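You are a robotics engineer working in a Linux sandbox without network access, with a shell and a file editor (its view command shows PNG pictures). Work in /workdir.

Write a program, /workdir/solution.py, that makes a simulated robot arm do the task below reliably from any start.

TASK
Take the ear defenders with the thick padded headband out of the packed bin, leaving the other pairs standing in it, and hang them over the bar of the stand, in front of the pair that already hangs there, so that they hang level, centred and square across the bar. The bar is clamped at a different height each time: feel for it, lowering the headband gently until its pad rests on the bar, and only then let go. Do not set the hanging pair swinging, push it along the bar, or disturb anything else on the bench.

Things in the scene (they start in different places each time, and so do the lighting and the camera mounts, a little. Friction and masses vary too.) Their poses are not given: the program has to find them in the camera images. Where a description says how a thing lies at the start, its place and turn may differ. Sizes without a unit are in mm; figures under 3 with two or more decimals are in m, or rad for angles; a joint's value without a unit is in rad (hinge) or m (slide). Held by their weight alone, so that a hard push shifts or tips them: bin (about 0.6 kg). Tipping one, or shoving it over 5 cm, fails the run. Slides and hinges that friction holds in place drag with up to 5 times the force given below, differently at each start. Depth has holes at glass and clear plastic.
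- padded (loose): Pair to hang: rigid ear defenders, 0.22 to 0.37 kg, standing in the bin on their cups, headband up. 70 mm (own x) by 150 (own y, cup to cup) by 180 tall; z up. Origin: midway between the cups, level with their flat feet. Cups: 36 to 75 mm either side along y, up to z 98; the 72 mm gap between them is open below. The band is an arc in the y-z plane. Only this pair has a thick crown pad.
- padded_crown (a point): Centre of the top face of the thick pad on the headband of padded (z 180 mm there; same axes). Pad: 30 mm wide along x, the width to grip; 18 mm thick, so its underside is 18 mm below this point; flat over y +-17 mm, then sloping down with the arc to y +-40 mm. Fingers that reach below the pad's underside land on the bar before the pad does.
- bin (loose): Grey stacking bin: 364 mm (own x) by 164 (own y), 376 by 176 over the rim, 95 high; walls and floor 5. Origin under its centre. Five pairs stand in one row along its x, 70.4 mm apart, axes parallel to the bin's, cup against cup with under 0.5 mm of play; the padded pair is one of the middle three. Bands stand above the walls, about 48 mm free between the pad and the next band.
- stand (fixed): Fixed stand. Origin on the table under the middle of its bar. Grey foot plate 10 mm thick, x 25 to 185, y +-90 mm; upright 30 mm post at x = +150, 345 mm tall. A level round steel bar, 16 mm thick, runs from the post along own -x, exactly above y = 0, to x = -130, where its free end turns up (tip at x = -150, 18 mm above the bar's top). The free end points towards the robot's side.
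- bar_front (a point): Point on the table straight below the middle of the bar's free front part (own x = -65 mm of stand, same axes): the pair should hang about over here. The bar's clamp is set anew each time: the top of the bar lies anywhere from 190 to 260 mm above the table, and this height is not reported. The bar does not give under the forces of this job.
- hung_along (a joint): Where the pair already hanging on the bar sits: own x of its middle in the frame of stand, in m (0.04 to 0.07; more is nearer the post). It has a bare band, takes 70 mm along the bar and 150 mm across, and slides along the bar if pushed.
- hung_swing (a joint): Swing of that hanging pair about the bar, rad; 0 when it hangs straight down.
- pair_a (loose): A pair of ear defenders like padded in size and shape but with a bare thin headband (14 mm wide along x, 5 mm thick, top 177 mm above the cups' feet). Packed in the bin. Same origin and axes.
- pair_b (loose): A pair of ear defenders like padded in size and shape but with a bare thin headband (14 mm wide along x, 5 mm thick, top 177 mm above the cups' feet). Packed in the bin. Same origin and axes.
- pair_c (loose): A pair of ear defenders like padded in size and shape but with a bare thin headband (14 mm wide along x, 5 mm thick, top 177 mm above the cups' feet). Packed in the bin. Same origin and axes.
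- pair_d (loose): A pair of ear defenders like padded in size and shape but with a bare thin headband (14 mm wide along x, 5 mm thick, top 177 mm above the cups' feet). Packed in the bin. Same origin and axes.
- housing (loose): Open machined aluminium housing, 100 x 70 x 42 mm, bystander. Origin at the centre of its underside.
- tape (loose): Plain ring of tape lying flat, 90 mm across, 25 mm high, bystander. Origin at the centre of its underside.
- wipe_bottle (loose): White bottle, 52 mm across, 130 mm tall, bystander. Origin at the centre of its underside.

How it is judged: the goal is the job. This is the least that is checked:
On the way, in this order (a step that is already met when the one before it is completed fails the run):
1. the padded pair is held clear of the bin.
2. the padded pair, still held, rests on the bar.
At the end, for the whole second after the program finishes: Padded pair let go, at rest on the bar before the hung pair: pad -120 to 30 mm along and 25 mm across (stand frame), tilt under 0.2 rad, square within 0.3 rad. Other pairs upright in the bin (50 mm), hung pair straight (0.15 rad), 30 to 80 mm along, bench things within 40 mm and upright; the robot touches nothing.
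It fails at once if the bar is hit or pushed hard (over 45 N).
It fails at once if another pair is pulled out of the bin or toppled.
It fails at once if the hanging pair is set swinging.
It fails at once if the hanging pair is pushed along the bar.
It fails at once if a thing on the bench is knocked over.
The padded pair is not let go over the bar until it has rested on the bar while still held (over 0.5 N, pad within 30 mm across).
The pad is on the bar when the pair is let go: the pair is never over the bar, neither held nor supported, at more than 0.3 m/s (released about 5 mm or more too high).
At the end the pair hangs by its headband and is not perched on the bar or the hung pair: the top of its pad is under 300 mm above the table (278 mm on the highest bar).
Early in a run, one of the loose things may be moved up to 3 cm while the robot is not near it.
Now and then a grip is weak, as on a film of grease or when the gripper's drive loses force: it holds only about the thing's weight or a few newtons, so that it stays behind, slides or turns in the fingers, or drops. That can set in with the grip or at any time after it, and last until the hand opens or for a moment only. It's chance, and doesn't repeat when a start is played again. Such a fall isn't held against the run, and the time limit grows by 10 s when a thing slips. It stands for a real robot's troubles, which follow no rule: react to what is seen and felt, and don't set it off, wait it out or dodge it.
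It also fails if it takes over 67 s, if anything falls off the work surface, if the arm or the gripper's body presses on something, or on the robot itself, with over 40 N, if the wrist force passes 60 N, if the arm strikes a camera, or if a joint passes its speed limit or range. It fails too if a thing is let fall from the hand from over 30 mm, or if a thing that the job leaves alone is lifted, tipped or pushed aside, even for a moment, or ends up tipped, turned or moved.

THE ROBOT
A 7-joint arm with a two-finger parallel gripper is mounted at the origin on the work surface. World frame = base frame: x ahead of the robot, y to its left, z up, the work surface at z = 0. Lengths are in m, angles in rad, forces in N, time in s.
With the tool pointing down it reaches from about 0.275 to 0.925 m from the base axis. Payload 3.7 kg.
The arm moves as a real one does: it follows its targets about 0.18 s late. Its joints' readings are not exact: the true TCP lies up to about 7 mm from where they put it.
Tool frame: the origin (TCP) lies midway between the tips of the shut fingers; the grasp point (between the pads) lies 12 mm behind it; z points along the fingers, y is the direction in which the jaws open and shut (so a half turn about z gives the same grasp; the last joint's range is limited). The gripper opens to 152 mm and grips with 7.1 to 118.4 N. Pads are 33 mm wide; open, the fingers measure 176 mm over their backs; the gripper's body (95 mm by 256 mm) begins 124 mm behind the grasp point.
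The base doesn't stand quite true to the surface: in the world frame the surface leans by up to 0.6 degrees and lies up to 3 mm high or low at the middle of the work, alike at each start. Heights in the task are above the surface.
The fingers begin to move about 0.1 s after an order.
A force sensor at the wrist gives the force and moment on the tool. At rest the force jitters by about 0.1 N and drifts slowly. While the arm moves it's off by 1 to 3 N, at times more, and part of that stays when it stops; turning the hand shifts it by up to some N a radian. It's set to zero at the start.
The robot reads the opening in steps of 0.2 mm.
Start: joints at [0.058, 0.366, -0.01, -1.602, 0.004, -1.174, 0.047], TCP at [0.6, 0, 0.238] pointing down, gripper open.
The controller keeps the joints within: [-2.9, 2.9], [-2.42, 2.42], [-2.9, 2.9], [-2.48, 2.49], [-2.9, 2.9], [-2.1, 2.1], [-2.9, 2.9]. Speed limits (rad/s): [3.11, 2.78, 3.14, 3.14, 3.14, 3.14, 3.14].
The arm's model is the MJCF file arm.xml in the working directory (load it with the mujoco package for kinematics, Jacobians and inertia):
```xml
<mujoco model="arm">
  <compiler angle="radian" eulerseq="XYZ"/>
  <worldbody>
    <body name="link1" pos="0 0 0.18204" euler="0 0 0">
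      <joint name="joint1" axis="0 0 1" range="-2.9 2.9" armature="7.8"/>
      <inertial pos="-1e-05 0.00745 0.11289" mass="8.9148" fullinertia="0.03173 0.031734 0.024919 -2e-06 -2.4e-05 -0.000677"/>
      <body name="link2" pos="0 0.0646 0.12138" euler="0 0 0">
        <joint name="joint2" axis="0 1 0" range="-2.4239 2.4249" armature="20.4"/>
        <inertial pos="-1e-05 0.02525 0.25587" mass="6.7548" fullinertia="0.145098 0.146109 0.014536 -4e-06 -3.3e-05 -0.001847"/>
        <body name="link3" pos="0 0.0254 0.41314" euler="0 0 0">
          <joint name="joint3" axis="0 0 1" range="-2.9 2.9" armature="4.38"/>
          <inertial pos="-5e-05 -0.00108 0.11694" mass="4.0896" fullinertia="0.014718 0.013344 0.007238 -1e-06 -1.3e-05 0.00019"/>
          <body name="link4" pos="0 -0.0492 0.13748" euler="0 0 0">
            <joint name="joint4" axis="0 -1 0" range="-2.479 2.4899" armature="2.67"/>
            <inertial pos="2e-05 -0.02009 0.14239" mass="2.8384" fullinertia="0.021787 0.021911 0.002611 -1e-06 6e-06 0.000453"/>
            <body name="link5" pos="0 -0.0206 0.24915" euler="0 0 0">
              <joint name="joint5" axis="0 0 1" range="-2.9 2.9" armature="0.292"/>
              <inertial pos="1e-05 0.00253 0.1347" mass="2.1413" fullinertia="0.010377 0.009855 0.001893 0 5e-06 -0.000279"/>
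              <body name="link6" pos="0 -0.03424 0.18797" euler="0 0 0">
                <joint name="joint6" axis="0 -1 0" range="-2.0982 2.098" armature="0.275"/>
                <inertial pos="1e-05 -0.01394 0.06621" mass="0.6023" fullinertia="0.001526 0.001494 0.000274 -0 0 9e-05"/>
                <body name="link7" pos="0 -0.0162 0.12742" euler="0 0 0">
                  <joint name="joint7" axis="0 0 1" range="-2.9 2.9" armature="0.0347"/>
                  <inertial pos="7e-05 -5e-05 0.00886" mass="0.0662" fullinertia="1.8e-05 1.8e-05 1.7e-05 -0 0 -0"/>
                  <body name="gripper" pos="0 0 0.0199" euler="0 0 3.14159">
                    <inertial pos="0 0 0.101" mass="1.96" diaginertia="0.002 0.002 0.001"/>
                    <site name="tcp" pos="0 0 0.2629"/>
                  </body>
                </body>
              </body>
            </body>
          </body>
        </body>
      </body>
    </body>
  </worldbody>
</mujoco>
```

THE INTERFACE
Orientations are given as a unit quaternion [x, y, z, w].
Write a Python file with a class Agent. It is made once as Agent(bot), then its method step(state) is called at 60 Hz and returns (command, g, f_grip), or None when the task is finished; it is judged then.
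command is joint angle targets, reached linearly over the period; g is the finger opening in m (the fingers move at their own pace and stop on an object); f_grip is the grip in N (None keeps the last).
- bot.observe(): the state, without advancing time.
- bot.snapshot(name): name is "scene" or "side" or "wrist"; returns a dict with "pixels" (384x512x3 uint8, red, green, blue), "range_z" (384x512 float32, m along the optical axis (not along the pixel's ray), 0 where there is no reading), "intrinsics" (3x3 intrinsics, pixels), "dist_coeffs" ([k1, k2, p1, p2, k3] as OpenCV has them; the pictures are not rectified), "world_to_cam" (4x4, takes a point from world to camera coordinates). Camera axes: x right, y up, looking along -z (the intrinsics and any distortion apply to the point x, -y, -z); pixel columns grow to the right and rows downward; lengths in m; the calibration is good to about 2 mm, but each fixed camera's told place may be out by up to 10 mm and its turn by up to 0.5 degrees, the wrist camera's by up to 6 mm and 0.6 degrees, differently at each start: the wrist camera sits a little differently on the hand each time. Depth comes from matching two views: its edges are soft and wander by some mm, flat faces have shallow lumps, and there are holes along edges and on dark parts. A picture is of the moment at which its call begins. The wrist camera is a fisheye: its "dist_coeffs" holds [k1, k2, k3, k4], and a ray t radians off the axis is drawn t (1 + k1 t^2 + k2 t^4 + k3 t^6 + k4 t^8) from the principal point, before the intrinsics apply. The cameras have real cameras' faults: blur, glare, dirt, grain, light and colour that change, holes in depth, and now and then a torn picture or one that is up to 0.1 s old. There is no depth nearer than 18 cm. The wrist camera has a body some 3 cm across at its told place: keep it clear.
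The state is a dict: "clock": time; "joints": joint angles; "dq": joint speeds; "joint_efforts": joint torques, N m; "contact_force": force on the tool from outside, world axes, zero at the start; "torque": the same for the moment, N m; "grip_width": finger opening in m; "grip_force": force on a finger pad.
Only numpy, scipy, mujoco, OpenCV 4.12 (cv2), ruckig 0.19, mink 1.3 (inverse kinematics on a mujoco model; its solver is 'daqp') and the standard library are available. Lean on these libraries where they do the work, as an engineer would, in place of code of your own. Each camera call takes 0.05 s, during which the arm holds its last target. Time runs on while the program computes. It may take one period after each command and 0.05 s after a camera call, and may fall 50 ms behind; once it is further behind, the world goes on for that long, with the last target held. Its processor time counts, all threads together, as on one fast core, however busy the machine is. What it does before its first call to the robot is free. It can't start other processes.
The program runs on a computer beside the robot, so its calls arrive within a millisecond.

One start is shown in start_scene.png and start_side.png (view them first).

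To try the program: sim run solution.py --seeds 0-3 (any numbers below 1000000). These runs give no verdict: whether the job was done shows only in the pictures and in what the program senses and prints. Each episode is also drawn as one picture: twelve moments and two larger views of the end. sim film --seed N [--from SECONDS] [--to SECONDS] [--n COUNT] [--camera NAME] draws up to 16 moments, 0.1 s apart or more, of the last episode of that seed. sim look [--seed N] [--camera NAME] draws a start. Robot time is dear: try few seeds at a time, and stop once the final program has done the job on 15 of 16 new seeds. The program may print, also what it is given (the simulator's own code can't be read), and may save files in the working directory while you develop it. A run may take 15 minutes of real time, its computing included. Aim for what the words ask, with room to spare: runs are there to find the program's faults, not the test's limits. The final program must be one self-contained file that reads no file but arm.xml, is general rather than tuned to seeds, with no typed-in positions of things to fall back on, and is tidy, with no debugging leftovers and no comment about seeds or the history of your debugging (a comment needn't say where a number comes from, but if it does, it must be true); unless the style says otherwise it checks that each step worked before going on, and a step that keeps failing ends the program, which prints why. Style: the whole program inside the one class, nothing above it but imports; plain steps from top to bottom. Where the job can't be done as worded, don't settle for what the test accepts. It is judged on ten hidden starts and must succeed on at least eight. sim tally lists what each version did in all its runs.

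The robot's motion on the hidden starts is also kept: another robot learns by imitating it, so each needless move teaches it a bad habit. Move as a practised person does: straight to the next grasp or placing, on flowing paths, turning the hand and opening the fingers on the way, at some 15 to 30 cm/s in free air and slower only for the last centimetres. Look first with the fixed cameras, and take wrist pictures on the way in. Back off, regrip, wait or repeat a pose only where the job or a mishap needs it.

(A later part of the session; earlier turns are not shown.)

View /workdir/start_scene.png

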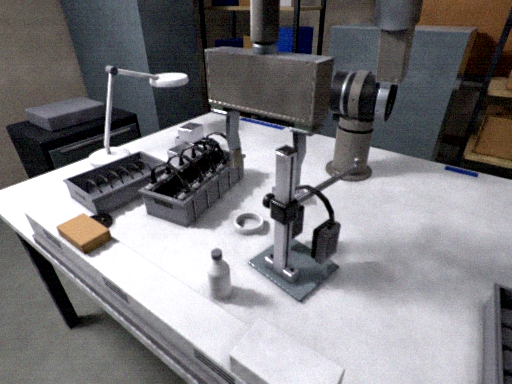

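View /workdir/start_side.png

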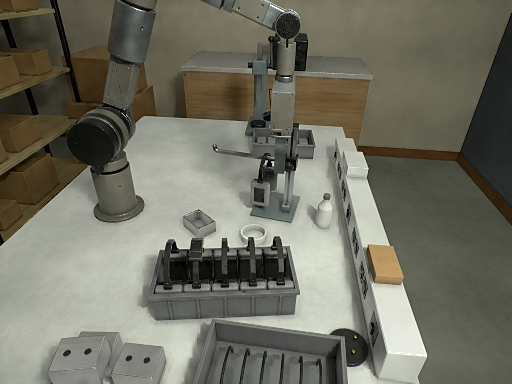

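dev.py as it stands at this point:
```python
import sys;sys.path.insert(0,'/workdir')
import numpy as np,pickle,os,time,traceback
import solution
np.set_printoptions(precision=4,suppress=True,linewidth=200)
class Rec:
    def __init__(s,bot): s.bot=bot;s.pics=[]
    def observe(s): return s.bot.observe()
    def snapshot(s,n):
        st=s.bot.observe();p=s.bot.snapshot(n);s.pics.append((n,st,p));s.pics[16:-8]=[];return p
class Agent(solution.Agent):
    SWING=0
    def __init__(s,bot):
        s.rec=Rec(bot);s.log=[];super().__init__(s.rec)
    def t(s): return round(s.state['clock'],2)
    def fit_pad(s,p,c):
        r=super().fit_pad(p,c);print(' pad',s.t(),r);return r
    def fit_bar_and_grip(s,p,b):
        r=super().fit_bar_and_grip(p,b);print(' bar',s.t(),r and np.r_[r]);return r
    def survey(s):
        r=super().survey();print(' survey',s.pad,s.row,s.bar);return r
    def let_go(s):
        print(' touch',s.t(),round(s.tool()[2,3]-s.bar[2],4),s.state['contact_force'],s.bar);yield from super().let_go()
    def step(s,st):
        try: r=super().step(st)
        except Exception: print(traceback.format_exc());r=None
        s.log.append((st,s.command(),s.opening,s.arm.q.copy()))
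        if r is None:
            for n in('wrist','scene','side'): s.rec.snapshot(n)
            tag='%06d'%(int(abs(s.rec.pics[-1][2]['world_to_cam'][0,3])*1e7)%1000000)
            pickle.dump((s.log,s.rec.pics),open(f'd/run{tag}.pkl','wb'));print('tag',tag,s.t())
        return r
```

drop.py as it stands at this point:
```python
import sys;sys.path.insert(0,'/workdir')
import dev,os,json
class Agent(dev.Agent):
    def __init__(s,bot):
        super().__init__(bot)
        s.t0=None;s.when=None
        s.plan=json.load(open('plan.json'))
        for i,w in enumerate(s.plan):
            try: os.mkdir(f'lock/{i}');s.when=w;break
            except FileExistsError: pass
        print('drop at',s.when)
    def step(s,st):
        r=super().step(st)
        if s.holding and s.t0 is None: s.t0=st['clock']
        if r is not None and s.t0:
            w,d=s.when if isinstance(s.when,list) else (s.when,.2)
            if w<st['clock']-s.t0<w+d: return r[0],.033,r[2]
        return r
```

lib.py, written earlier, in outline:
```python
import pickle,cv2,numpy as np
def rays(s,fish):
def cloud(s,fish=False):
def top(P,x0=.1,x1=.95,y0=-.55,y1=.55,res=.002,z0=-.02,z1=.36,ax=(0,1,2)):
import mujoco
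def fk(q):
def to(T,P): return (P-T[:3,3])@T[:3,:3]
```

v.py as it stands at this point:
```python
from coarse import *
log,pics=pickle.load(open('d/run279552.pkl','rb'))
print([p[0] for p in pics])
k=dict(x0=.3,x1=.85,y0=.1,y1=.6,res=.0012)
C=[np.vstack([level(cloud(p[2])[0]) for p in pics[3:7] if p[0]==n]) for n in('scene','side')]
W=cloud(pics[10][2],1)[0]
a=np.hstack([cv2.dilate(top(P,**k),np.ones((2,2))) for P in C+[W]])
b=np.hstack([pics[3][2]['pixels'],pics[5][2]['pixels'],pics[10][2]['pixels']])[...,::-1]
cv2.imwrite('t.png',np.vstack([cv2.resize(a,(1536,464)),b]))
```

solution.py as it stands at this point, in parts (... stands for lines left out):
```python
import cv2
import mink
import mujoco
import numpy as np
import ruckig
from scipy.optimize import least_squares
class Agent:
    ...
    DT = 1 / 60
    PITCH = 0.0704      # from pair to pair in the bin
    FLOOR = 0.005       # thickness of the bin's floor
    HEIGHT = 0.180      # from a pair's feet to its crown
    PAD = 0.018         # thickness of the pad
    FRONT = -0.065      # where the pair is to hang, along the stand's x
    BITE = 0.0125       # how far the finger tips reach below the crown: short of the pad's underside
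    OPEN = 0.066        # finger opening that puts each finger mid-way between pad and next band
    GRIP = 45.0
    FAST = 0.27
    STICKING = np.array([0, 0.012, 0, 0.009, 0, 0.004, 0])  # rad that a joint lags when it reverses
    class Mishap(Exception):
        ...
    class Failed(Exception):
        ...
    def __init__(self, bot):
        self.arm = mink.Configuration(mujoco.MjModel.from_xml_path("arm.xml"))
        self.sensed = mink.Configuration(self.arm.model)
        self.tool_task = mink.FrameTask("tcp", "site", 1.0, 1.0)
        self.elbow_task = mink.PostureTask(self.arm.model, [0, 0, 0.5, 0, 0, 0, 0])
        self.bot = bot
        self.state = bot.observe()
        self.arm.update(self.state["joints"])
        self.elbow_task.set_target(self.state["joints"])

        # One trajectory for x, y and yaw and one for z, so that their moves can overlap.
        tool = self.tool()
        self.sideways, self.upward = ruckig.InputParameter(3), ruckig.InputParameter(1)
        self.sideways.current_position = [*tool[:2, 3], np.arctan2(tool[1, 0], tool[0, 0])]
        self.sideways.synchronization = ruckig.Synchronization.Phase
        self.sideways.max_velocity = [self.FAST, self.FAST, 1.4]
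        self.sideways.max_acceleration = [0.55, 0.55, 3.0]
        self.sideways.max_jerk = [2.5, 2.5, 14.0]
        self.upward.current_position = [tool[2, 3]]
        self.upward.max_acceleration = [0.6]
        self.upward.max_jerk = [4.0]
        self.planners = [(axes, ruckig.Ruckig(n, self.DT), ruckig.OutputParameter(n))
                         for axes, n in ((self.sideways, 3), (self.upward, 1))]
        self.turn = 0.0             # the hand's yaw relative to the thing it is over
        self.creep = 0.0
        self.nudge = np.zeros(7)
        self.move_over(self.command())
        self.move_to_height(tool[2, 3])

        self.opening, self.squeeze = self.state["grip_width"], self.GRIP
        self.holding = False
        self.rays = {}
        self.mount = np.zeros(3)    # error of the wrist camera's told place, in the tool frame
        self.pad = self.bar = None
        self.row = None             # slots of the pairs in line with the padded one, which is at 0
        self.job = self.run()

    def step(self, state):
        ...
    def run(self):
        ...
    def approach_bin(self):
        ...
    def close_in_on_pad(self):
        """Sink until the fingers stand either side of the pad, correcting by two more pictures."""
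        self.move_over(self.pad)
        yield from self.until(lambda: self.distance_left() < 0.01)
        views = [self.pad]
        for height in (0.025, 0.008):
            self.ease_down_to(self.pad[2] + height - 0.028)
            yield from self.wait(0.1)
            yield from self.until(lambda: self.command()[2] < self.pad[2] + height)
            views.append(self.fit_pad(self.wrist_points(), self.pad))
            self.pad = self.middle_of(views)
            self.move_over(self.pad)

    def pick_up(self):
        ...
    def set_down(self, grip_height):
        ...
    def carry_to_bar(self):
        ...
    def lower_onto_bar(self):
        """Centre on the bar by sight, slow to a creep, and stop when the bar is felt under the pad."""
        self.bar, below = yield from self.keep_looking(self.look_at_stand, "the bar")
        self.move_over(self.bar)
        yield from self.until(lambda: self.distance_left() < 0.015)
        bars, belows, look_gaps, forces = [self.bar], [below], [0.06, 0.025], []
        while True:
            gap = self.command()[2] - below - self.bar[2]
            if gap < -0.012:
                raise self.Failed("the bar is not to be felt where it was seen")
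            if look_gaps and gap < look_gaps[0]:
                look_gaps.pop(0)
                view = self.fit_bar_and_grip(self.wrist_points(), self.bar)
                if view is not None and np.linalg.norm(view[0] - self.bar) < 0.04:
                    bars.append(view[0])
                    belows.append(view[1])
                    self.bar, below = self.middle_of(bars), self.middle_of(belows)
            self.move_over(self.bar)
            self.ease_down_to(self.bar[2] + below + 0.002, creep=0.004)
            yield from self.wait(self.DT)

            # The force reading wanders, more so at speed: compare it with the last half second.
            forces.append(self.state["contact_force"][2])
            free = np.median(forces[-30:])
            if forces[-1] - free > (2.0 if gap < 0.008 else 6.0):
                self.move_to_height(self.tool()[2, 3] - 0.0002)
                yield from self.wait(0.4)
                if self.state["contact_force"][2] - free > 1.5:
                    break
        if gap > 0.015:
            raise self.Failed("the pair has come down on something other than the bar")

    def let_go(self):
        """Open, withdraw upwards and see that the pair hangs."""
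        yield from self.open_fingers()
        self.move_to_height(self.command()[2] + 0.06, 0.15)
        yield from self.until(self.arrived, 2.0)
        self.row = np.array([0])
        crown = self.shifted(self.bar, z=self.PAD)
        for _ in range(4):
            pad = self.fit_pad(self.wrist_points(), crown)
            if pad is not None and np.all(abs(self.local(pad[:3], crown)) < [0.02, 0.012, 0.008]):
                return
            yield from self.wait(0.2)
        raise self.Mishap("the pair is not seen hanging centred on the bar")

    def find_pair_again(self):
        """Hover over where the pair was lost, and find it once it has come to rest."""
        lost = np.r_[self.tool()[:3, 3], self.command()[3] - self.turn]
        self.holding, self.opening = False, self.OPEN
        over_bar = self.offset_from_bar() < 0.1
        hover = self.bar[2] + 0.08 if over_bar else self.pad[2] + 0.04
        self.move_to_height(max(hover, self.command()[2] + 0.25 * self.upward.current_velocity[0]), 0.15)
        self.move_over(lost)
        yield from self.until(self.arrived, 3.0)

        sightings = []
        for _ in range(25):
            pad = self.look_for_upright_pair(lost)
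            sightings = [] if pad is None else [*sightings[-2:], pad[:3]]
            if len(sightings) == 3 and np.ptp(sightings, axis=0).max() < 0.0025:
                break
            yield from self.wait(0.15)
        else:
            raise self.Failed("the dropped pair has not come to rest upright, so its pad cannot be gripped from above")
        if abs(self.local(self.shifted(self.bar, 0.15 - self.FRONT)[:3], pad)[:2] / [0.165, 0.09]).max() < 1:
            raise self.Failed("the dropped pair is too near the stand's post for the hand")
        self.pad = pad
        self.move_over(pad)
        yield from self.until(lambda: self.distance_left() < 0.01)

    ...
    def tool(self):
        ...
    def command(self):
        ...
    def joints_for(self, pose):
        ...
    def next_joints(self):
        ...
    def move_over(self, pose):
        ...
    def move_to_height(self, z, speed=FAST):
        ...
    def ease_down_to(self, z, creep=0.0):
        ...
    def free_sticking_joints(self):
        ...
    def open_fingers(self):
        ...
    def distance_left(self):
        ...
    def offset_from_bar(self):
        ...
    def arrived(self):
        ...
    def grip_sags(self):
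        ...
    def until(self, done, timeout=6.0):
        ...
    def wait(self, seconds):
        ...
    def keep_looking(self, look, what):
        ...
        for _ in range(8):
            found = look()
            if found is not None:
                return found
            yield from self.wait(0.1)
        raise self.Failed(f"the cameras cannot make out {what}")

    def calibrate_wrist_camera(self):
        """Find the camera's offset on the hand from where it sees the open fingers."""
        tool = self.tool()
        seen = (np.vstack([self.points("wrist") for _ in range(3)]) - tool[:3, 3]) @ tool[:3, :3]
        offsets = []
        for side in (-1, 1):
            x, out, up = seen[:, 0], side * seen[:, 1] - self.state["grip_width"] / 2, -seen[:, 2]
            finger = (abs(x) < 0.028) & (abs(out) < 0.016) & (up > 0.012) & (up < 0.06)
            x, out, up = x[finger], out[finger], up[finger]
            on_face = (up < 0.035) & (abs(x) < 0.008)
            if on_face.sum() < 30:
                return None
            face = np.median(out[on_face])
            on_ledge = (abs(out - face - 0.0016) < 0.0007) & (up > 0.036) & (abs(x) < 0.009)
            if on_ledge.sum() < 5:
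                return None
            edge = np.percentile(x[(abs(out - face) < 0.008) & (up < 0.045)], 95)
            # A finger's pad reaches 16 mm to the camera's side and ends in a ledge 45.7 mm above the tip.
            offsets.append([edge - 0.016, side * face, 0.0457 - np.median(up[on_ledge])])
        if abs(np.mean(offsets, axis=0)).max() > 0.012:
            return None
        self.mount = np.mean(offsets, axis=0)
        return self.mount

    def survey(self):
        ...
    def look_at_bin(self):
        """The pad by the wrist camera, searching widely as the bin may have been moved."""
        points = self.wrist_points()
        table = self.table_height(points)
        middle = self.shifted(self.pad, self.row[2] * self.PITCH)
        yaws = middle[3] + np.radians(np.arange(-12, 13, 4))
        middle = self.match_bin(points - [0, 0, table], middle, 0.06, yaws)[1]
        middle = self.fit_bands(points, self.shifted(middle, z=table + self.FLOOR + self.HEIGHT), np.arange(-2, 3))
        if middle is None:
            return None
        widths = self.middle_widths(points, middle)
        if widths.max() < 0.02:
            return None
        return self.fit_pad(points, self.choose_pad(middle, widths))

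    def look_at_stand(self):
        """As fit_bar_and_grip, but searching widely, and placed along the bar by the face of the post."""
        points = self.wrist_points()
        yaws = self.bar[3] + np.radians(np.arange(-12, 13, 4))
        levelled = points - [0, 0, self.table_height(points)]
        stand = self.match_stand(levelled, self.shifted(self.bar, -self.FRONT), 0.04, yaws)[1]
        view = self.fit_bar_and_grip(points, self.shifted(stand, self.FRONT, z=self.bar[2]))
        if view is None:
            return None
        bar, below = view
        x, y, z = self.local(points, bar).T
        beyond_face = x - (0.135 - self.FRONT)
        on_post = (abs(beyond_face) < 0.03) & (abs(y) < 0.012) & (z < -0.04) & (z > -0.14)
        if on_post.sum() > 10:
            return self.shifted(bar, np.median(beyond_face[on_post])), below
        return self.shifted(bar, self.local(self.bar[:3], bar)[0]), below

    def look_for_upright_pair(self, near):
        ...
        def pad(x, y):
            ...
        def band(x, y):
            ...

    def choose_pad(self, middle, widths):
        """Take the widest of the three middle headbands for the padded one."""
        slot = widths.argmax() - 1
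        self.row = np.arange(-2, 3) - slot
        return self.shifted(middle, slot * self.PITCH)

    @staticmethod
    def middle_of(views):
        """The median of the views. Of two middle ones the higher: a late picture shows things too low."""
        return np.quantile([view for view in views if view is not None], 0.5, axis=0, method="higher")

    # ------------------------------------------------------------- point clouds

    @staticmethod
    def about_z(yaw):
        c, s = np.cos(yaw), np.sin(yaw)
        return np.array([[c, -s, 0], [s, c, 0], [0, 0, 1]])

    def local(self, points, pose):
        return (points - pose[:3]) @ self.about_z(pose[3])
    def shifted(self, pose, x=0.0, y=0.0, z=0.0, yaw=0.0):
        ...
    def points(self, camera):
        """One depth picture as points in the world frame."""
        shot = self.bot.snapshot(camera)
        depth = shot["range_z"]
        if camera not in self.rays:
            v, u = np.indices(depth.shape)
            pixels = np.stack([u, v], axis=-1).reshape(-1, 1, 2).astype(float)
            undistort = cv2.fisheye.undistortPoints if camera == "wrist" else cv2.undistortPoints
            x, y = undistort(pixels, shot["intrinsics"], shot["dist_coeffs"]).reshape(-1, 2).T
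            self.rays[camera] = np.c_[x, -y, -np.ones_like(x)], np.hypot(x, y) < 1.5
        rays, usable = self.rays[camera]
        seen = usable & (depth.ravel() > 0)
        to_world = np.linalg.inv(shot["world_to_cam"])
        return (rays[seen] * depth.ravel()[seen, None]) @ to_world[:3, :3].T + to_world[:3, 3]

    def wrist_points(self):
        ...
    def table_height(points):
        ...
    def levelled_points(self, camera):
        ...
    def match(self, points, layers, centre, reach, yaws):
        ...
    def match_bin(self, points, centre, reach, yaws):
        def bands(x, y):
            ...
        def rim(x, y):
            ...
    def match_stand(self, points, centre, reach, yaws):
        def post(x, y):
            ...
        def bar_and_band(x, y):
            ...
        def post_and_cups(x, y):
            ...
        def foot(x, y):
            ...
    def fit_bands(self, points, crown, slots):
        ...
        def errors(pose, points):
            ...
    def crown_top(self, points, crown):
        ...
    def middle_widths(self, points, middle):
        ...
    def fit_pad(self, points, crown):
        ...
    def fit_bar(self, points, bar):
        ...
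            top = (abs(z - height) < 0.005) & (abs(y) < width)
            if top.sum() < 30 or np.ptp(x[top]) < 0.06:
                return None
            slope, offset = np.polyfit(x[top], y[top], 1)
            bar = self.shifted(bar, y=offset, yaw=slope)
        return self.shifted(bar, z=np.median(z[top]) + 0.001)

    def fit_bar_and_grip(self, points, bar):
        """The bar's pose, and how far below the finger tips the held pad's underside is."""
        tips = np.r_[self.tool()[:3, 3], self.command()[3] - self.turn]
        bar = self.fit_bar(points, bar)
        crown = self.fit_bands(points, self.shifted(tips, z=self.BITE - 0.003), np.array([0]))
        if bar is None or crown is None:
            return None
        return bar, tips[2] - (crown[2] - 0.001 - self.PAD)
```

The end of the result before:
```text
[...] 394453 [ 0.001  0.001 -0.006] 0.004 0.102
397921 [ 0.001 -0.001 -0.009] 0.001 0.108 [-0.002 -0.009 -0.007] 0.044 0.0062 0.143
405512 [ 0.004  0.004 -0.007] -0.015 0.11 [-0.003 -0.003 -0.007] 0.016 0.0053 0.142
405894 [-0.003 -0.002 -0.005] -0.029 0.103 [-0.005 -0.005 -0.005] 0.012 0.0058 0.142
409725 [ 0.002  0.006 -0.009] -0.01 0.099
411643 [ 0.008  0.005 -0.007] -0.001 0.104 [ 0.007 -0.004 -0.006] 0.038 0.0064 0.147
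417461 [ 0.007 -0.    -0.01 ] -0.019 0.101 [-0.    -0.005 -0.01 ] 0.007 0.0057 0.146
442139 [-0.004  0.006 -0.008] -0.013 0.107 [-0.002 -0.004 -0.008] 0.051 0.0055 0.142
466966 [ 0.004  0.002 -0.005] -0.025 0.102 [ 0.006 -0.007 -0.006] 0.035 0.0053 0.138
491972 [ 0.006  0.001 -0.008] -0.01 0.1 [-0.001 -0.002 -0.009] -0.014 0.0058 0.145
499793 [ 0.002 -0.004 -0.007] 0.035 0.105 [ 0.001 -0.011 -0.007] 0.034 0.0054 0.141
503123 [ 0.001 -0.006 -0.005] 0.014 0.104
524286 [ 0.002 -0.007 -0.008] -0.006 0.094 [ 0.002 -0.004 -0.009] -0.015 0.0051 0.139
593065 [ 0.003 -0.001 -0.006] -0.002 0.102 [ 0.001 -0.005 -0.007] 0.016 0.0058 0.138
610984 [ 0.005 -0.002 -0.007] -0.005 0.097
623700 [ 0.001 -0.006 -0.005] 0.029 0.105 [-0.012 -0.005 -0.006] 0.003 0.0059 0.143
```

```bash
cd /workdir; sed -i 's/np.arange(-12, 13, 4)/np.arange(-10, 11, 5)/' solution.py; rm d/run*.pkl; sim run dev.py --seeds 32 | grep -v drawn; echo '[0.5,1.2,1.7,3.9,4.8]' > plan.json; rm -rf lock; mkdir lock; sim run drop.py --seeds 40-44 | grep -v -E "drawn|printed"
```

```text
seed 32: ran (14.22 s, 0.67 s of it while the program computed)
  peaks (forces smoothed over 0.04 s; joint_speed as a share of its limit): {'wrist_N': 4.88, 'joint_speed': 0.49}
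  printed:
     survey [ 0.4942 -0.086   0.185  -0.0548] [-1  0  1  2  3] [0.4746 0.3356 0.2137 0.0698]
     pad 2.72 [ 0.4938 -0.0885  0.1787 -0.0896]
     pad 3.03 [ 0.4933 -0.0884  0.1789 -0.0907]
     pad 3.25 [ 0.4938 -0.0885  0.179  -0.0899]
     bar 8.03 [0.4746 0.336  0.2091 0.0557 0.006 ]
     bar 8.97 [0.476  0.3354 0.2094 0.0662 0.0057]
     bar 9.3 [0.476  0.3366 0.2092 0.0514 0.0059]
     touch 11.6 0.0066 [-1.1801 -1.1477  4.1238] [0.476  0.336  0.2092 0.0557]
     pad 12.72 [0.4762 0.3347 0.2281 0.0874]
    The padded pair hangs on the bar.
    tag 279552 12.72
1 run
seed 40: ran (21.61 s, 1.34 s of it while the program computed)
  peaks (forces smoothed over 0.04 s; joint_speed as a share of its limit): {'wrist_N': 6.99, 'joint_speed': 0.53}
    drop at 1.2
     survey [ 0.5488 -0.3074  0.185  -0.1784] [-3 -2 -1  0  1] [ 0.4296  0.1546  0.2215 -0.0698]
     pad 3.3 [ 0.5436 -0.3127  0.1784 -0.1806]
     pad 3.67 [ 0.5438 -0.3123  0.1781 -0.1783]
     pad 3.93 [ 0.5434 -0.3122  0.1779 -0.1784]
    Trying again: the pair has slipped out of the fingers
     pad 6.85 [ 0.5451 -0.314   0.178  -0.1768]
     pad 7.12 [ 0.5435 -0.3142  0.1777 -0.1768]
     pad 7.38 [ 0.5441 -0.3142  0.1783 -0.1745]
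     pad 9.06 [ 0.5454 -0.3125  0.178  -0.1771]
     pad 9.31 [ 0.545  -0.3125  0.178  -0.1779]
     bar 15.18 [ 0.4146  0.1496  0.2147 -0.0574  0.006 ]
     bar 16.12 [ 0.4171  0.1488  0.2141 -0.0557 -0.002 ]
     bar 16.44 [ 0.4172  0.1503  0.2142 -0.0724  0.006 ]
     touch 18.93 0.006 [-1.7022 -0.3192  6.8171] [ 0.4172  0.1495  0.2142 -0.0574]
     pad 20.11 [ 0.4173  0.1484  0.2327 -0.0334]
    The padded pair hangs on the bar.
    tag 597707 20.11
seed 41: ran (23.63 s, 1.32 s of it while the program computed)
  peaks (forces smoothed over 0.04 s; joint_speed as a share of its limit): {'wrist_N': 5.94, 'joint_speed': 0.56}
    drop at 1.7
     survey [0.4249 0.3247 0.185  0.1477] [-1  0  1  2  3] [ 0.4145 -0.1472  0.2504  0.0349]
     pad 3.38 [0.4259 0.328  0.1787 0.1413]
     pad 3.74 [0.4261 0.3277 0.1791 0.1384]
     pad 3.99 [0.4267 0.3271 0.1792 0.1394]
    Trying again: the pair has slipped out of the fingers
     pad 9.22 [0.4408 0.2179 0.1756 0.1365]
     pad 9.47 [0.4406 0.2192 0.1748 0.1342]
     pad 9.73 [0.4413 0.2178 0.1752 0.1421]
     pad 12.52 [0.441  0.2149 0.1769 0.1403]
     pad 12.77 [0.4406 0.2142 0.1773 0.133 ]
     bar 17.28 [ 0.4145 -0.1476  0.2436  0.0513  0.0057]
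     bar 18.25 [ 0.4167 -0.1489  0.2438  0.0434  0.0056]
     bar 18.55 [ 0.4168 -0.1491  0.2439  0.0401  0.0056]
     touch 20.95 0.006 [-1.8723  0.4947  5.6986] [ 0.4167 -0.1489  0.2438  0.0434]
     pad 22.13 [ 0.4167 -0.1493  0.2625  0.0511]
    The padded pair hangs on the bar.
    tag 576513 22.13
seed 42: ran (23.44 s, 4.54 s of it while the program computed)
  peaks (forces smoothed over 0.04 s; joint_speed as a share of its limit): {'wrist_N': 4.32, 'joint_speed': 0.5}
    drop at 3.9
     survey [ 0.6299  0.1239  0.185  -0.0162] [-3 -2 -1  0  1] [ 0.5053 -0.3051  0.2578  0.1571]
     pad 2.83 [ 0.6252  0.1205  0.1789 -0.0166]
     pad 3.12 [ 0.6252  0.1204  0.1789 -0.0171]
     pad 3.34 [ 0.6249  0.1205  0.179  -0.0171]
     bar 8.12 [ 0.5008 -0.3136  0.253   0.1857  0.006 ]
    Trying again: the pair has slipped out of the fingers
     pad 10.39 [ 0.509  -0.3067  0.2696  0.0861]
     pad 10.66 [ 0.5091 -0.3062  0.2701  0.0926]
     pad 10.93 [ 0.5095 -0.3095  0.2698  0.0673]
     pad 11.19 [ 0.5092 -0.3065  0.2699  0.0856]
     pad 11.46 [ 0.5092 -0.3067  0.27    0.0837]
     pad 11.71 [ 0.5096 -0.3099  0.2697  0.0867]
     pad 11.97 [ 0.5093 -0.3062  0.2695  0.0818]
     pad 12.22 [ 0.5093 -0.3068  0.2699  0.0848]
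     pad 12.48 [ 0.5094 -0.3102  0.2698  0.0861]
     pad 12.75 [ 0.5091 -0.3055  0.2702  0.0817]
     pad 13.02 [ 0.5095 -0.3074  0.2702  0.084 ]
     pad 13.28 [ 0.5096 -0.3093  0.2695  0.0889]
     pad 13.55 [ 0.5093 -0.3062  0.2698  0.0844]
     pad 13.82 [ 0.5097 -0.3089  0.2699  0.0896]
     pad 14.11 [ 0.5093 -0.3075  0.2699  0.081 ]
     pad 14.38 [ 0.5093 -0.306   0.2698  0.0867]
     pad 14.65 [ 0.5094 -0.3089  0.2696  0.0888]
     pad 14.94 [ 0.5093 -0.3068  0.2698  0.0904]
     pad 15.21 [ 0.5093 -0.3068  0.2698  0.0834]
     pad 16.14 [ 0.5088 -0.3086  0.2703  0.0776]
     pad 16.36 [ 0.5087 -0.3085  0.27    0.0825]
     bar 18.06 [ 0.495  -0.3145  0.2517  0.1833  0.0061]
     bar 18.06 [ 0.4956 -0.3146  0.2519  0.1802  0.0048]
     bar 18.38 [ 0.4955 -0.3143  0.2521  0.1819  0.0061]
     touch 20.82 0.006 [-0.8806  0.4126  2.537 ] [ 0.4955 -0.3144  0.2519  0.1819]
     pad 21.94 [ 0.4953 -0.3118  0.2702  0.187 ]
    The padded pair hangs on the bar.
    tag 621024 21.94
seed 43: ran (18.89 s, 1.36 s of it while the program computed)
  peaks (forces smoothed over 0.04 s; joint_speed as a share of its limit): {'wrist_N': 6.94, 'joint_speed': 0.57}
    drop at 0.5
     survey [0.5445 0.2301 0.185  0.1448] [-2 -1  0  1  2] [ 0.4698 -0.2131  0.2271 -0.1047]
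     pad 2.76 [0.5425 0.2262 0.1797 0.1392]
     pad 3.08 [0.5416 0.2262 0.1798 0.1374]
     pad 3.29 [0.5416 0.2259 0.1799 0.1414]
    The grip is weak: setting the pair down to grip it anew.
    Trying again: the pair has slipped out of the fingers
     pad 6.28 [0.541  0.2265 0.1799 0.1393]
     pad 6.55 [0.5414 0.2263 0.1798 0.1385]
     pad 6.83 [0.5415 0.2264 0.1797 0.1376]
     pad 7.39 [0.5415 0.2265 0.18   0.1399]
     pad 7.59 [0.5412 0.2261 0.1798 0.1396]
     bar 12.46 [ 0.46   -0.2166  0.2225 -0.0941  0.0062]
     bar 13.39 [ 0.4636 -0.2161  0.222  -0.0927  0.0061]
     bar 13.72 [ 0.4636 -0.2159  0.2218 -0.0905  0.0061]
     touch 16.27 0.0059 [-2.1826  1.1613  6.6333] [ 0.4636 -0.2161  0.222  -0.0927]
     pad 17.39 [ 0.4636 -0.2154  0.2401 -0.0891]
    The padded pair hangs on the bar.
    tag 382727 17.39
seed 44: ran (20.69 s, 2.27 s of it while the program computed)
  peaks (forces smoothed over 0.04 s; joint_speed as a share of its limit): {'wrist_N': 6.36, 'joint_speed': 0.58}
    drop at 4.8
     survey [0.5195 0.2351 0.185  0.1673] [-2 -1  0  1  2] [ 0.4496 -0.1854  0.2084 -0.0698]
     pad 3.08 [0.5157 0.2411 0.1795 0.1921]
     pad 3.44 [0.5156 0.2403 0.1794 0.1942]
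     pad 3.69 [0.5149 0.24   0.1796 0.194 ]
     bar 8.47 [ 0.4396 -0.1768  0.2047 -0.0567  0.0059]
     bar 9.43 [ 0.4423 -0.1782  0.2031 -0.0664  0.006 ]
     bar 9.72 None
    Trying again: the pair has slipped out of the fingers
     pad 10.79 [ 0.4412 -0.1784  0.2215 -0.1345]
     pad 11.06 [ 0.4408 -0.1803  0.2214 -0.1218]
     pad 11.28 [ 0.4412 -0.1772  0.2217 -0.1261]
     pad 11.54 [ 0.4409 -0.1786  0.2216 -0.1262]
     pad 11.81 [ 0.4409 -0.1799  0.2214 -0.1271]
     pad 12.07 [ 0.4414 -0.1771  0.2213 -0.1301]
     pad 12.34 [ 0.4409 -0.1791  0.2215 -0.1257]
     pad 12.62 [ 0.4409 -0.1792  0.2213 -0.1305]
     pad 13.36 [ 0.4407 -0.1797  0.2214 -0.1355]
     pad 13.56 [ 0.4408 -0.1778  0.2215 -0.1285]
     bar 15.11 [ 0.4422 -0.1796  0.2032 -0.0608  0.0117]
     bar 15.11 [ 0.4425 -0.1793  0.2033 -0.0651 -0.0006]
     bar 15.53 [ 0.4425 -0.1799  0.2031 -0.0608  0.0058]
     touch 18.02 0.0057 [-1.04    0.5682  6.3147] [ 0.4425 -0.1797  0.2032 -0.0608]
     pad 19.19 [ 0.4423 -0.1799  0.2214 -0.042 ]
    The padded pair hangs on the bar.
    tag 198944 19.19
5 run
```

```bash
cd /workdir; cat > v.py <<'E'
import solution,glob
from lib import *
np.set_printoptions(precision=1,suppress=True,linewidth=200)
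class B:
    def __init__(s,log,pics): s.log=log;s.p=list(pics)
    def observe(s): return s.log[0][0]
    def snapshot(s,n): return s.p.pop(0)[2]
ims=[]
for f in sorted(glob.glob('d/run*.pkl')):
    log,pics=pickle.load(open(f,'rb'));b=B(log,pics);a=solution.Agent(b);a.calibrate_wrist_camera()
    while b.p:
        n,st,_=b.p[0]
        if n!='wrist' or st['grip_force']<10: b.p.pop(0);continue
        a.state=st;T=a.tool();x,y,z=to(T,a.wrist_points()).T;z=-z
        pad=(abs(y)<.01)&(abs(x)<.014)&(z>-.005)&(z<.025);cup=(abs(x-.052)<.012)&(abs(y)<.03)&(abs(y)>.01)&(abs(z+.072)<.015)
        print(f,round(st['clock'],1),pad.sum(),np.median(z[pad]).round(4),cup.sum(),(np.median(z[cup])+.082).round(4))
        ims.append(scat(np.c_[x,y,z][abs(y)<.01],(0,2),((-.03,.09),(-.1,.03)),.0005))
cv2.imwrite('t.png',np.vstack([np.hstack(ims[:6]),np.hstack(ims[6:12])]))
E
python v.py 2>&1 | grep -v -i -E "warn|ret"; sim tally | tail -4
```

View /workdir/t.png

```text
d/run198944.pkl 8.5 190 0.0125 175 0.0089
d/run198944.pkl 9.4 182 0.0124 177 0.01
d/run198944.pkl 15.1 198 0.0068 174 0.0025
d/run198944.pkl 15.2 189 0.0127 165 0.0084
d/run198944.pkl 15.5 187 0.0124 159 0.0088
d/run279552.pkl 8.0 189 0.0124 181 0.0107
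d/run279552.pkl 9.0 158 0.0126 180 0.0106
d/run279552.pkl 9.3 198 0.0124 183 0.0109
d/run382727.pkl 12.5 171 0.0124 182 0.0104
d/run382727.pkl 13.4 200 0.0122 182 0.0111
d/run382727.pkl 13.7 200 0.0123 187 0.0109
d/run576513.pkl 17.3 189 0.0127 178 0.008
d/run576513.pkl 18.2 204 0.0126 178 0.0074
d/run576513.pkl 18.6 178 0.0129 180 0.0078
d/run597707.pkl 15.2 190 0.0124 181 0.0109
d/run597707.pkl 16.1 185 0.0207 181 0.0196
d/run597707.pkl 16.4 187 0.0125 180 0.0117
d/run621024.pkl 8.1 187 0.0124 180 0.0109
d/run621024.pkl 18.1 190 0.0124 190 0.0119
d/run621024.pkl 18.1 188 0.0125 195 0.0115
d/run621024.pkl 18.4 186 0.0125 190 0.012
version 8, dev.py: 1 runs, on seeds 32; peak wrist force 14 N, highest fall 0 mm, largest shift of a thing to be left alone 1 mm
version 9, cap.py: 40 runs, on seeds 100-139; peak wrist force 0 N, highest fall 0 mm, largest shift of a thing to be left alone 0 mm
version 10, dev.py: 1 runs, on seeds 32; peak wrist force 5 N, highest fall 0 mm, largest shift of a thing to be left alone 1 mm
The program as it stands hasn't run.
```

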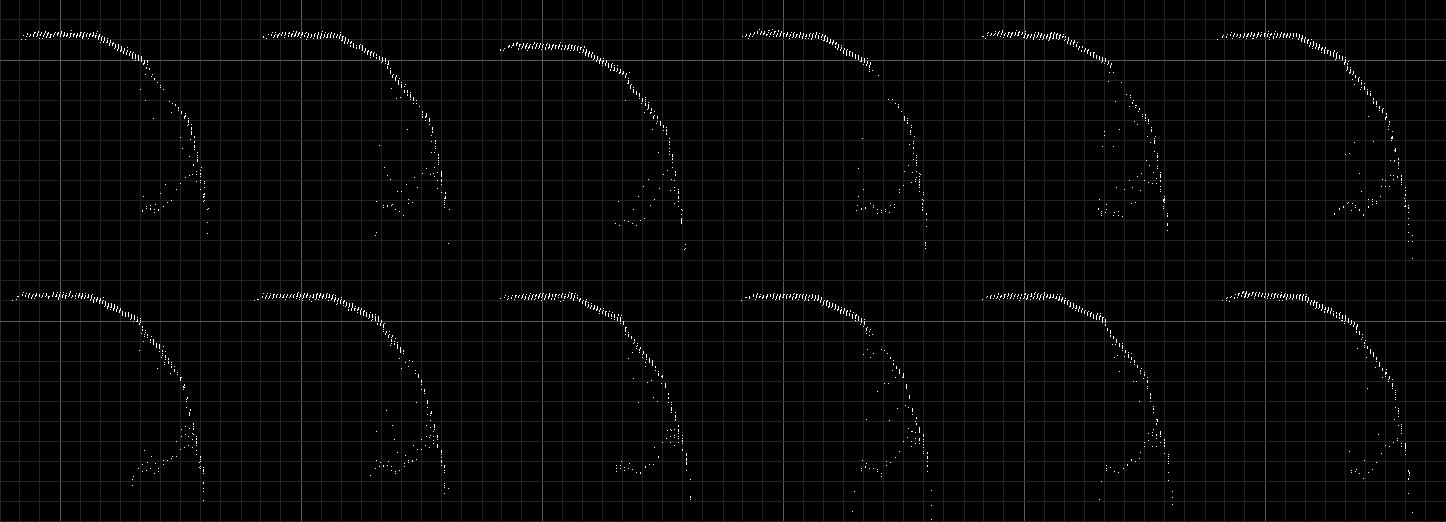

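```bash
cd /workdir; python - <<'E'
s=open('solution.py').read()
def rep(a,b):
    global s
    assert s.count(a)==1,a
    s=s.replace(a,b)
def between(a,b,new):
    global s
    i=s.index(a);j=s.index(b,i) if b else len(s);s=s[:i]+new+s[j:]
between('    def fit_bar_and_grip',None,'''    def fit_bar_and_grip(self, points, bar):
        """The bar's pose, and how far below the finger tips the held pad's underside is."""
        bar = self.fit_bar(points, bar)
        x, y, z = self.in_hand(points).T
        on_pad = (abs(x) < 0.014) & (abs(y) < 0.01) & (z < 0.003) & (z > -0.022)
        if bar is None or on_pad.sum() < 20:
            return None
        return bar, self.PAD + np.median(z[on_pad])
''')
rep('''        to_world = np.linalg.inv(shot["world_to_cam"])
        return''','''        self.camera_pose = to_world = np.linalg.inv(shot["world_to_cam"])
        return''')
rep('''    @staticmethod
    def table_height''','''    def in_hand(self, points):
        """The latest wrist picture's points in the tool frame, as it was when that picture was taken."""
        tool = self.camera_pose @ self.tool_in_camera
        return (points - tool[:3, 3]) @ tool[:3, :3]

    @staticmethod
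    def table_height''')
rep('''        tool = self.tool()
        seen = (np.vstack([self.points("wrist") for _ in range(3)]) - tool[:3, 3]) @ tool[:3, :3]
''','''        points = np.vstack([self.points("wrist") for _ in range(3)])
        self.tool_in_camera = np.linalg.inv(self.camera_pose) @ self.tool()
        seen = self.in_hand(points)
''')
rep('''        self.pad = self.bar = None
''','''        self.camera_pose = self.tool_in_camera = None
        self.pad = self.bar = None
''')
between('    @staticmethod\n    def middle_of','    # ------------------------------------------------------------- point','')
rep('''            views.append(self.fit_pad(self.wrist_points(), self.pad))
            self.pad = self.middle_of(views)
            self.move_over(self.pad)
''','''            view = self.fit_pad(self.wrist_points(), self.pad)
            if view is not None:
                views.append(view)
                self.pad = np.median(views, axis=0)
                self.move_over(self.pad)
''')
rep("self.middle_of(bars), self.middle_of(belows)","np.median(bars, axis=0), np.median(belows)")
between('''        crown = self.shifted(self.bar, z=self.PAD)
''','    def find_pair_again','''        crown = self.shifted(self.bar, z=self.PAD)
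        pad = yield from self.watch_until_still(lambda: self.fit_pad(self.wrist_points(), crown))
        if pad is None or np.any(abs(self.local(pad[:3], crown)) > [0.02, 0.012, 0.008]):
            raise self.Mishap("the pair is not seen hanging still and centred on the bar")

''')
between('''        sightings = []
''','''            raise self.Failed("the dropped pair has not''','''        pad = yield from self.watch_until_still(lambda: self.look_for_upright_pair(lost))
        if pad is None:
''')
rep('''    def calibrate_wrist_camera''','''    def watch_until_still(self, look):
        """The pose that look() gives, once three sightings running agree; None if they never do."""
        sightings, end = [], self.state["clock"] + 10.0
        while self.state["clock"] < end:
            pose = look()
            if pose is not None:
                sightings = [*sightings[-2:], pose]
            if len(sightings) == 3 and np.ptp(sightings, axis=0)[:3].max() < 0.0025:
                return np.mean(sightings, axis=0)
            yield from self.wait(0.2)
        return None

    def calibrate_wrist_camera''')
rep('''        if abs(self.local(self.shifted(self.bar, 0.15 - self.FRONT)[:3], pad)[:2] / [0.165, 0.09]).max() < 1:
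''','''        post = self.local(self.shifted(self.bar, 0.15 - self.FRONT)[:3], pad)
        if abs(post[0]) < 0.165 and abs(post[1]) < 0.09:
''')
open('solution.py','w').write(s)
E
sed -n 80,235p solution.py; echo '[[2.8,0.035],2.3,[5.6,0.2]]' > plan.json; rm -rf lock; mkdir lock; sim run drop.py --seeds 45-47 | grep -v -E "drawn|printed"
```

```text
            print("Stopped:", reason)
            return None
        return self.next_joints(), self.opening, self.squeeze

    # ------------------------------------------------------------------ the job

    def run(self):
        yield from self.keep_looking(self.calibrate_wrist_camera, "the fingers")
        yield from self.keep_looking(self.survey, "the bin and the stand")
        for attempt in range(4):
            try:
                yield from self.find_pair_again() if attempt else self.approach_bin()
                yield from self.close_in_on_pad()
                yield from self.pick_up()
                yield from self.carry_to_bar()
                yield from self.lower_onto_bar()
                yield from self.let_go()
                print("The padded pair hangs on the bar.")
                return
            except self.Mishap as reason:
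                print("Trying again:", reason)
        raise self.Failed("four attempts have gone wrong")

    def approach_bin(self):
        """Swing over the pad, wrist camera towards the stand, first rising if the stand is close."""
        if self.offset_from_bar() < 0.22:
            start = self.command()[2]
            self.move_to_height(start + 0.055)
            yield from self.until(lambda: self.command()[2] > start + 0.025)
        self.turn = np.copysign(np.pi / 2, self.local(self.bar[:3], self.pad)[1])
        self.move_over(self.pad)
        yield from self.wait(0.2)
        self.opening = self.OPEN
        yield from self.until(lambda: self.distance_left() < 0.04)
        self.ease_down_to(self.pad[2] + 0.025)
        yield from self.until(lambda: self.distance_left() < 0.001)
        yield from self.wait(0.1)
        self.pad = yield from self.keep_looking(self.look_at_bin, "the padded pair in the bin")

    def close_in_on_pad(self):
        """Sink until the fingers stand either side of the pad, correcting by two more pictures."""
        self.move_over(self.pad)
        yield from self.until(lambda: self.distance_left() < 0.01)
        views = [self.pad]
        for height in (0.025, 0.008):
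            self.ease_down_to(self.pad[2] + height - 0.028)
            yield from self.wait(0.1)
            yield from self.until(lambda: self.command()[2] < self.pad[2] + height)
            view = self.fit_pad(self.wrist_points(), self.pad)
            if view is not None:
                views.append(view)
                self.pad = np.median(views, axis=0)
                self.move_over(self.pad)

    def pick_up(self):
        """Grip the pad and draw the pair straight up from between its neighbours."""
        grip_height = self.pad[2] - self.BITE
        for _ in range(3):
            self.move_to_height(grip_height, 0.08)
            if not (yield from self.until(self.arrived, 3.0)):
                raise self.Mishap("the fingers did not get down beside the pad")
            self.opening, self.squeeze = 0.0, self.GRIP
            yield from self.until(lambda: self.state["grip_force"] > 0.9 * self.GRIP, 1.0)
            if abs(self.state["grip_width"] - 0.030) > 0.004:
                raise self.Mishap("what the fingers closed on is not the pad")
            self.holding = True
            if self.offset_from_bar() < 0.04:
                return

            self.free_sticking_joints()
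            for rise, speed in ((0.015, 0.05), (0.09, 0.1)):
                self.move_to_height(grip_height + self.HEIGHT, speed)
                yield from self.until(lambda: self.grip_sags() or self.command()[2] > grip_height + rise)
            if not self.grip_sags():
                return
            print("The grip is weak: setting the pair down to grip it anew.")
            yield from self.set_down(grip_height)
        raise self.Failed("the grip stays weak")

    def set_down(self, grip_height):
        """Put the pair back where it stood, allowing for its having slid down in the fingers."""
        self.ease_down_to(grip_height + self.BITE, creep=0.008)
        yield from self.until(lambda: self.command()[2] < grip_height + self.BITE + 0.004)
        yield from self.until(lambda: self.command()[2] < grip_height or self.state["contact_force"][2] > 3.0)
        self.move_to_height(self.command()[2])
        yield from self.wait(0.2)
        yield from self.open_fingers()

    def carry_to_bar(self):
        """Go up and over in one arc, the cups clearing the other headbands and then the bar."""
        if self.offset_from_bar() < 0.04:
            top = self.bar[2] + 0.05
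            clear = top - 0.025
        else:
            top = self.bar[2] + self.HEIGHT - self.BITE + 0.04
            clear = top - 0.02 if self.offset_from_bar() < 0.25 else 2 * self.HEIGHT - 0.025
        self.move_to_height(top)
        yield from self.until(lambda: self.command()[2] > clear)
        self.move_over(self.bar)
        yield from self.until(lambda: self.distance_left() < 0.012)
        self.ease_down_to(top - 0.02)
        yield from self.wait(0.25)

    def lower_onto_bar(self):
        """Centre on the bar by sight, slow to a creep, and stop when the bar is felt under the pad."""
        self.bar, below = yield from self.keep_looking(self.look_at_stand, "the bar")
        self.move_over(self.bar)
        yield from self.until(lambda: self.distance_left() < 0.015)
        bars, belows, look_gaps, forces = [self.bar], [below], [0.06, 0.025], []
        while True:
            gap = self.command()[2] - below - self.bar[2]
            if gap < -0.012:
                raise self.Failed("the bar is not to be felt where it was seen")
            if look_gaps and gap < look_gaps[0]:
                look_gaps.pop(0)
                view = self.fit_bar_and_grip(self.wrist_points(), self.bar)
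                if view is not None and np.linalg.norm(view[0] - self.bar) < 0.04:
                    bars.append(view[0])
                    belows.append(view[1])
                    self.bar, below = np.median(bars, axis=0), np.median(belows)
            self.move_over(self.bar)
            self.ease_down_to(self.bar[2] + below + 0.002, creep=0.004)
            yield from self.wait(self.DT)

            # The force reading wanders, more so at speed: compare it with the last half second.
            forces.append(self.state["contact_force"][2])
            free = np.median(forces[-30:])
            if forces[-1] - free > (2.0 if gap < 0.008 else 6.0):
                self.move_to_height(self.tool()[2, 3] - 0.0002)
                yield from self.wait(0.4)
                if self.state["contact_force"][2] - free > 1.5:
                    break
        if gap > 0.015:
            raise self.Failed("the pair has come down on something other than the bar")

    def let_go(self):
        """Open, withdraw upwards and see that the pair hangs."""
        yield from self.open_fingers()
        self.move_to_height(self.command()[2] + 0.06, 0.15)
        yield from self.until(self.arrived, 2.0)
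        self.row = np.array([0])
        crown = self.shifted(self.bar, z=self.PAD)
        pad = yield from self.watch_until_still(lambda: self.fit_pad(self.wrist_points(), crown))
        if pad is None or np.any(abs(self.local(pad[:3], crown)) > [0.02, 0.012, 0.008]):
            raise self.Mishap("the pair is not seen hanging still and centred on the bar")

    def find_pair_again(self):
        """Hover over where the pair was lost, and find it once it has come to rest."""
        lost = np.r_[self.tool()[:3, 3], self.command()[3] - self.turn]
        self.holding, self.opening = False, self.OPEN
        over_bar = self.offset_from_bar() < 0.1
        hover = self.bar[2] + 0.08 if over_bar else self.pad[2] + 0.04
        self.move_to_height(max(hover, self.command()[2] + 0.25 * self.upward.current_velocity[0]), 0.15)
        self.move_over(lost)
        yield from self.until(self.arrived, 3.0)

seed 45: ran (20.42 s, 8.22 s of it while the program computed)
  peaks (forces smoothed over 0.04 s; joint_speed as a share of its limit): {'wrist_N': 3.66, 'joint_speed': 0.54}
    drop at 2.3
     survey [0.6096 0.2066 0.185  0.0932] [-3 -2 -1  0  1] [ 0.4645 -0.2422  0.2439  0.0349]
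     pad 2.77 [0.6158 0.2098 0.1776 0.1332]
     pad 3.1 [0.6162 0.2099 0.1777 0.1348]
     pad 3.32 [0.6166 0.21   0.1778 0.1339]
    Trying again: the pair has slipped out of the fingers
    Stopped: the dropped pair has not come to rest upright, so its pad cannot be gripped from above
    tag 351613 18.98
seed 46: ran (23.88 s, 1.3 s of it while the program computed)
  peaks (forces smoothed over 0.04 s; joint_speed as a share of its limit): {'wrist_N': 4.86, 'joint_speed': 0.55}
    drop at [2.8, 0.035]
     survey [0.5795 0.1451 0.185  0.0476] [-2 -1  0  1  2] [ 0.5098 -0.3167  0.2325  0.1047]
     pad 2.77 [0.5783 0.1419 0.1772 0.0537]
     pad 3.1 [0.5786 0.1423 0.1774 0.0543]
     pad 3.32 [0.5784 0.1418 0.1774 0.0557]
    Trying again: the pair has slipped out of the fingers
     pad 9.07 [ 0.4465 -0.2236  0.1705  1.2513]
     pad 9.33 [ 0.4466 -0.2229  0.1709  1.245 ]
     pad 9.6 [ 0.4459 -0.2223  0.1711  1.2662]
     pad 12.6 [ 0.4443 -0.2225  0.1717  1.2402]
     pad 12.87 [ 0.4442 -0.2231  0.1719  1.2644]
     bar 17.18 [ 0.51   -0.3231  0.2267  0.1217  0.005 ]
     bar 18.12 [ 0.5081 -0.3235  0.2264  0.1205  0.005 ]
     bar 18.45 [ 0.5081 -0.3237  0.2267  0.1216  0.0051]
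     touch 20.87 0.0051 [-0.6888  1.0045  4.8085] [ 0.5081 -0.3235  0.2267  0.1216]
     pad 21.98 [ 0.5085 -0.3226  0.2445  0.1421]
     pad 22.18 [ 0.5083 -0.3227  0.2444  0.1498]
     pad 22.38 [ 0.5086 -0.3225  0.2445  0.1396]
    The padded pair hangs on the bar.
    tag 215834 22.38
seed 47: stopped at 10.33 s: the force at the wrist passed 60 N (10.33 s, 0.68 s of it while the program computed)
  peaks (forces smoothed over 0.04 s; joint_speed as a share of its limit): {'wrist_N': 60.63, 'joint_speed': 0.5}
    drop at [5.6, 0.2]
     survey [ 0.6238  0.1327  0.185  -0.1771] [-3 -2 -1  0  1] [ 0.495  -0.3428  0.2258  0.1222]
     pad 2.89 [ 0.6239  0.1369  0.1787 -0.1405]
     pad 3.19 [ 0.6236  0.1366  0.179  -0.1473]
     pad 3.41 [ 0.6245  0.1367  0.1788 -0.1472]
     bar 8.39 [ 0.4899 -0.3469  0.2207  0.1445  0.0055]
     bar 9.32 [ 0.4949 -0.3473  0.2201  0.1531  0.0057]
     bar 9.68 [ 0.495  -0.3475  0.2201  0.1484  0.0057]
    Trying again: the pair has slipped out of the fingers
3 run
```

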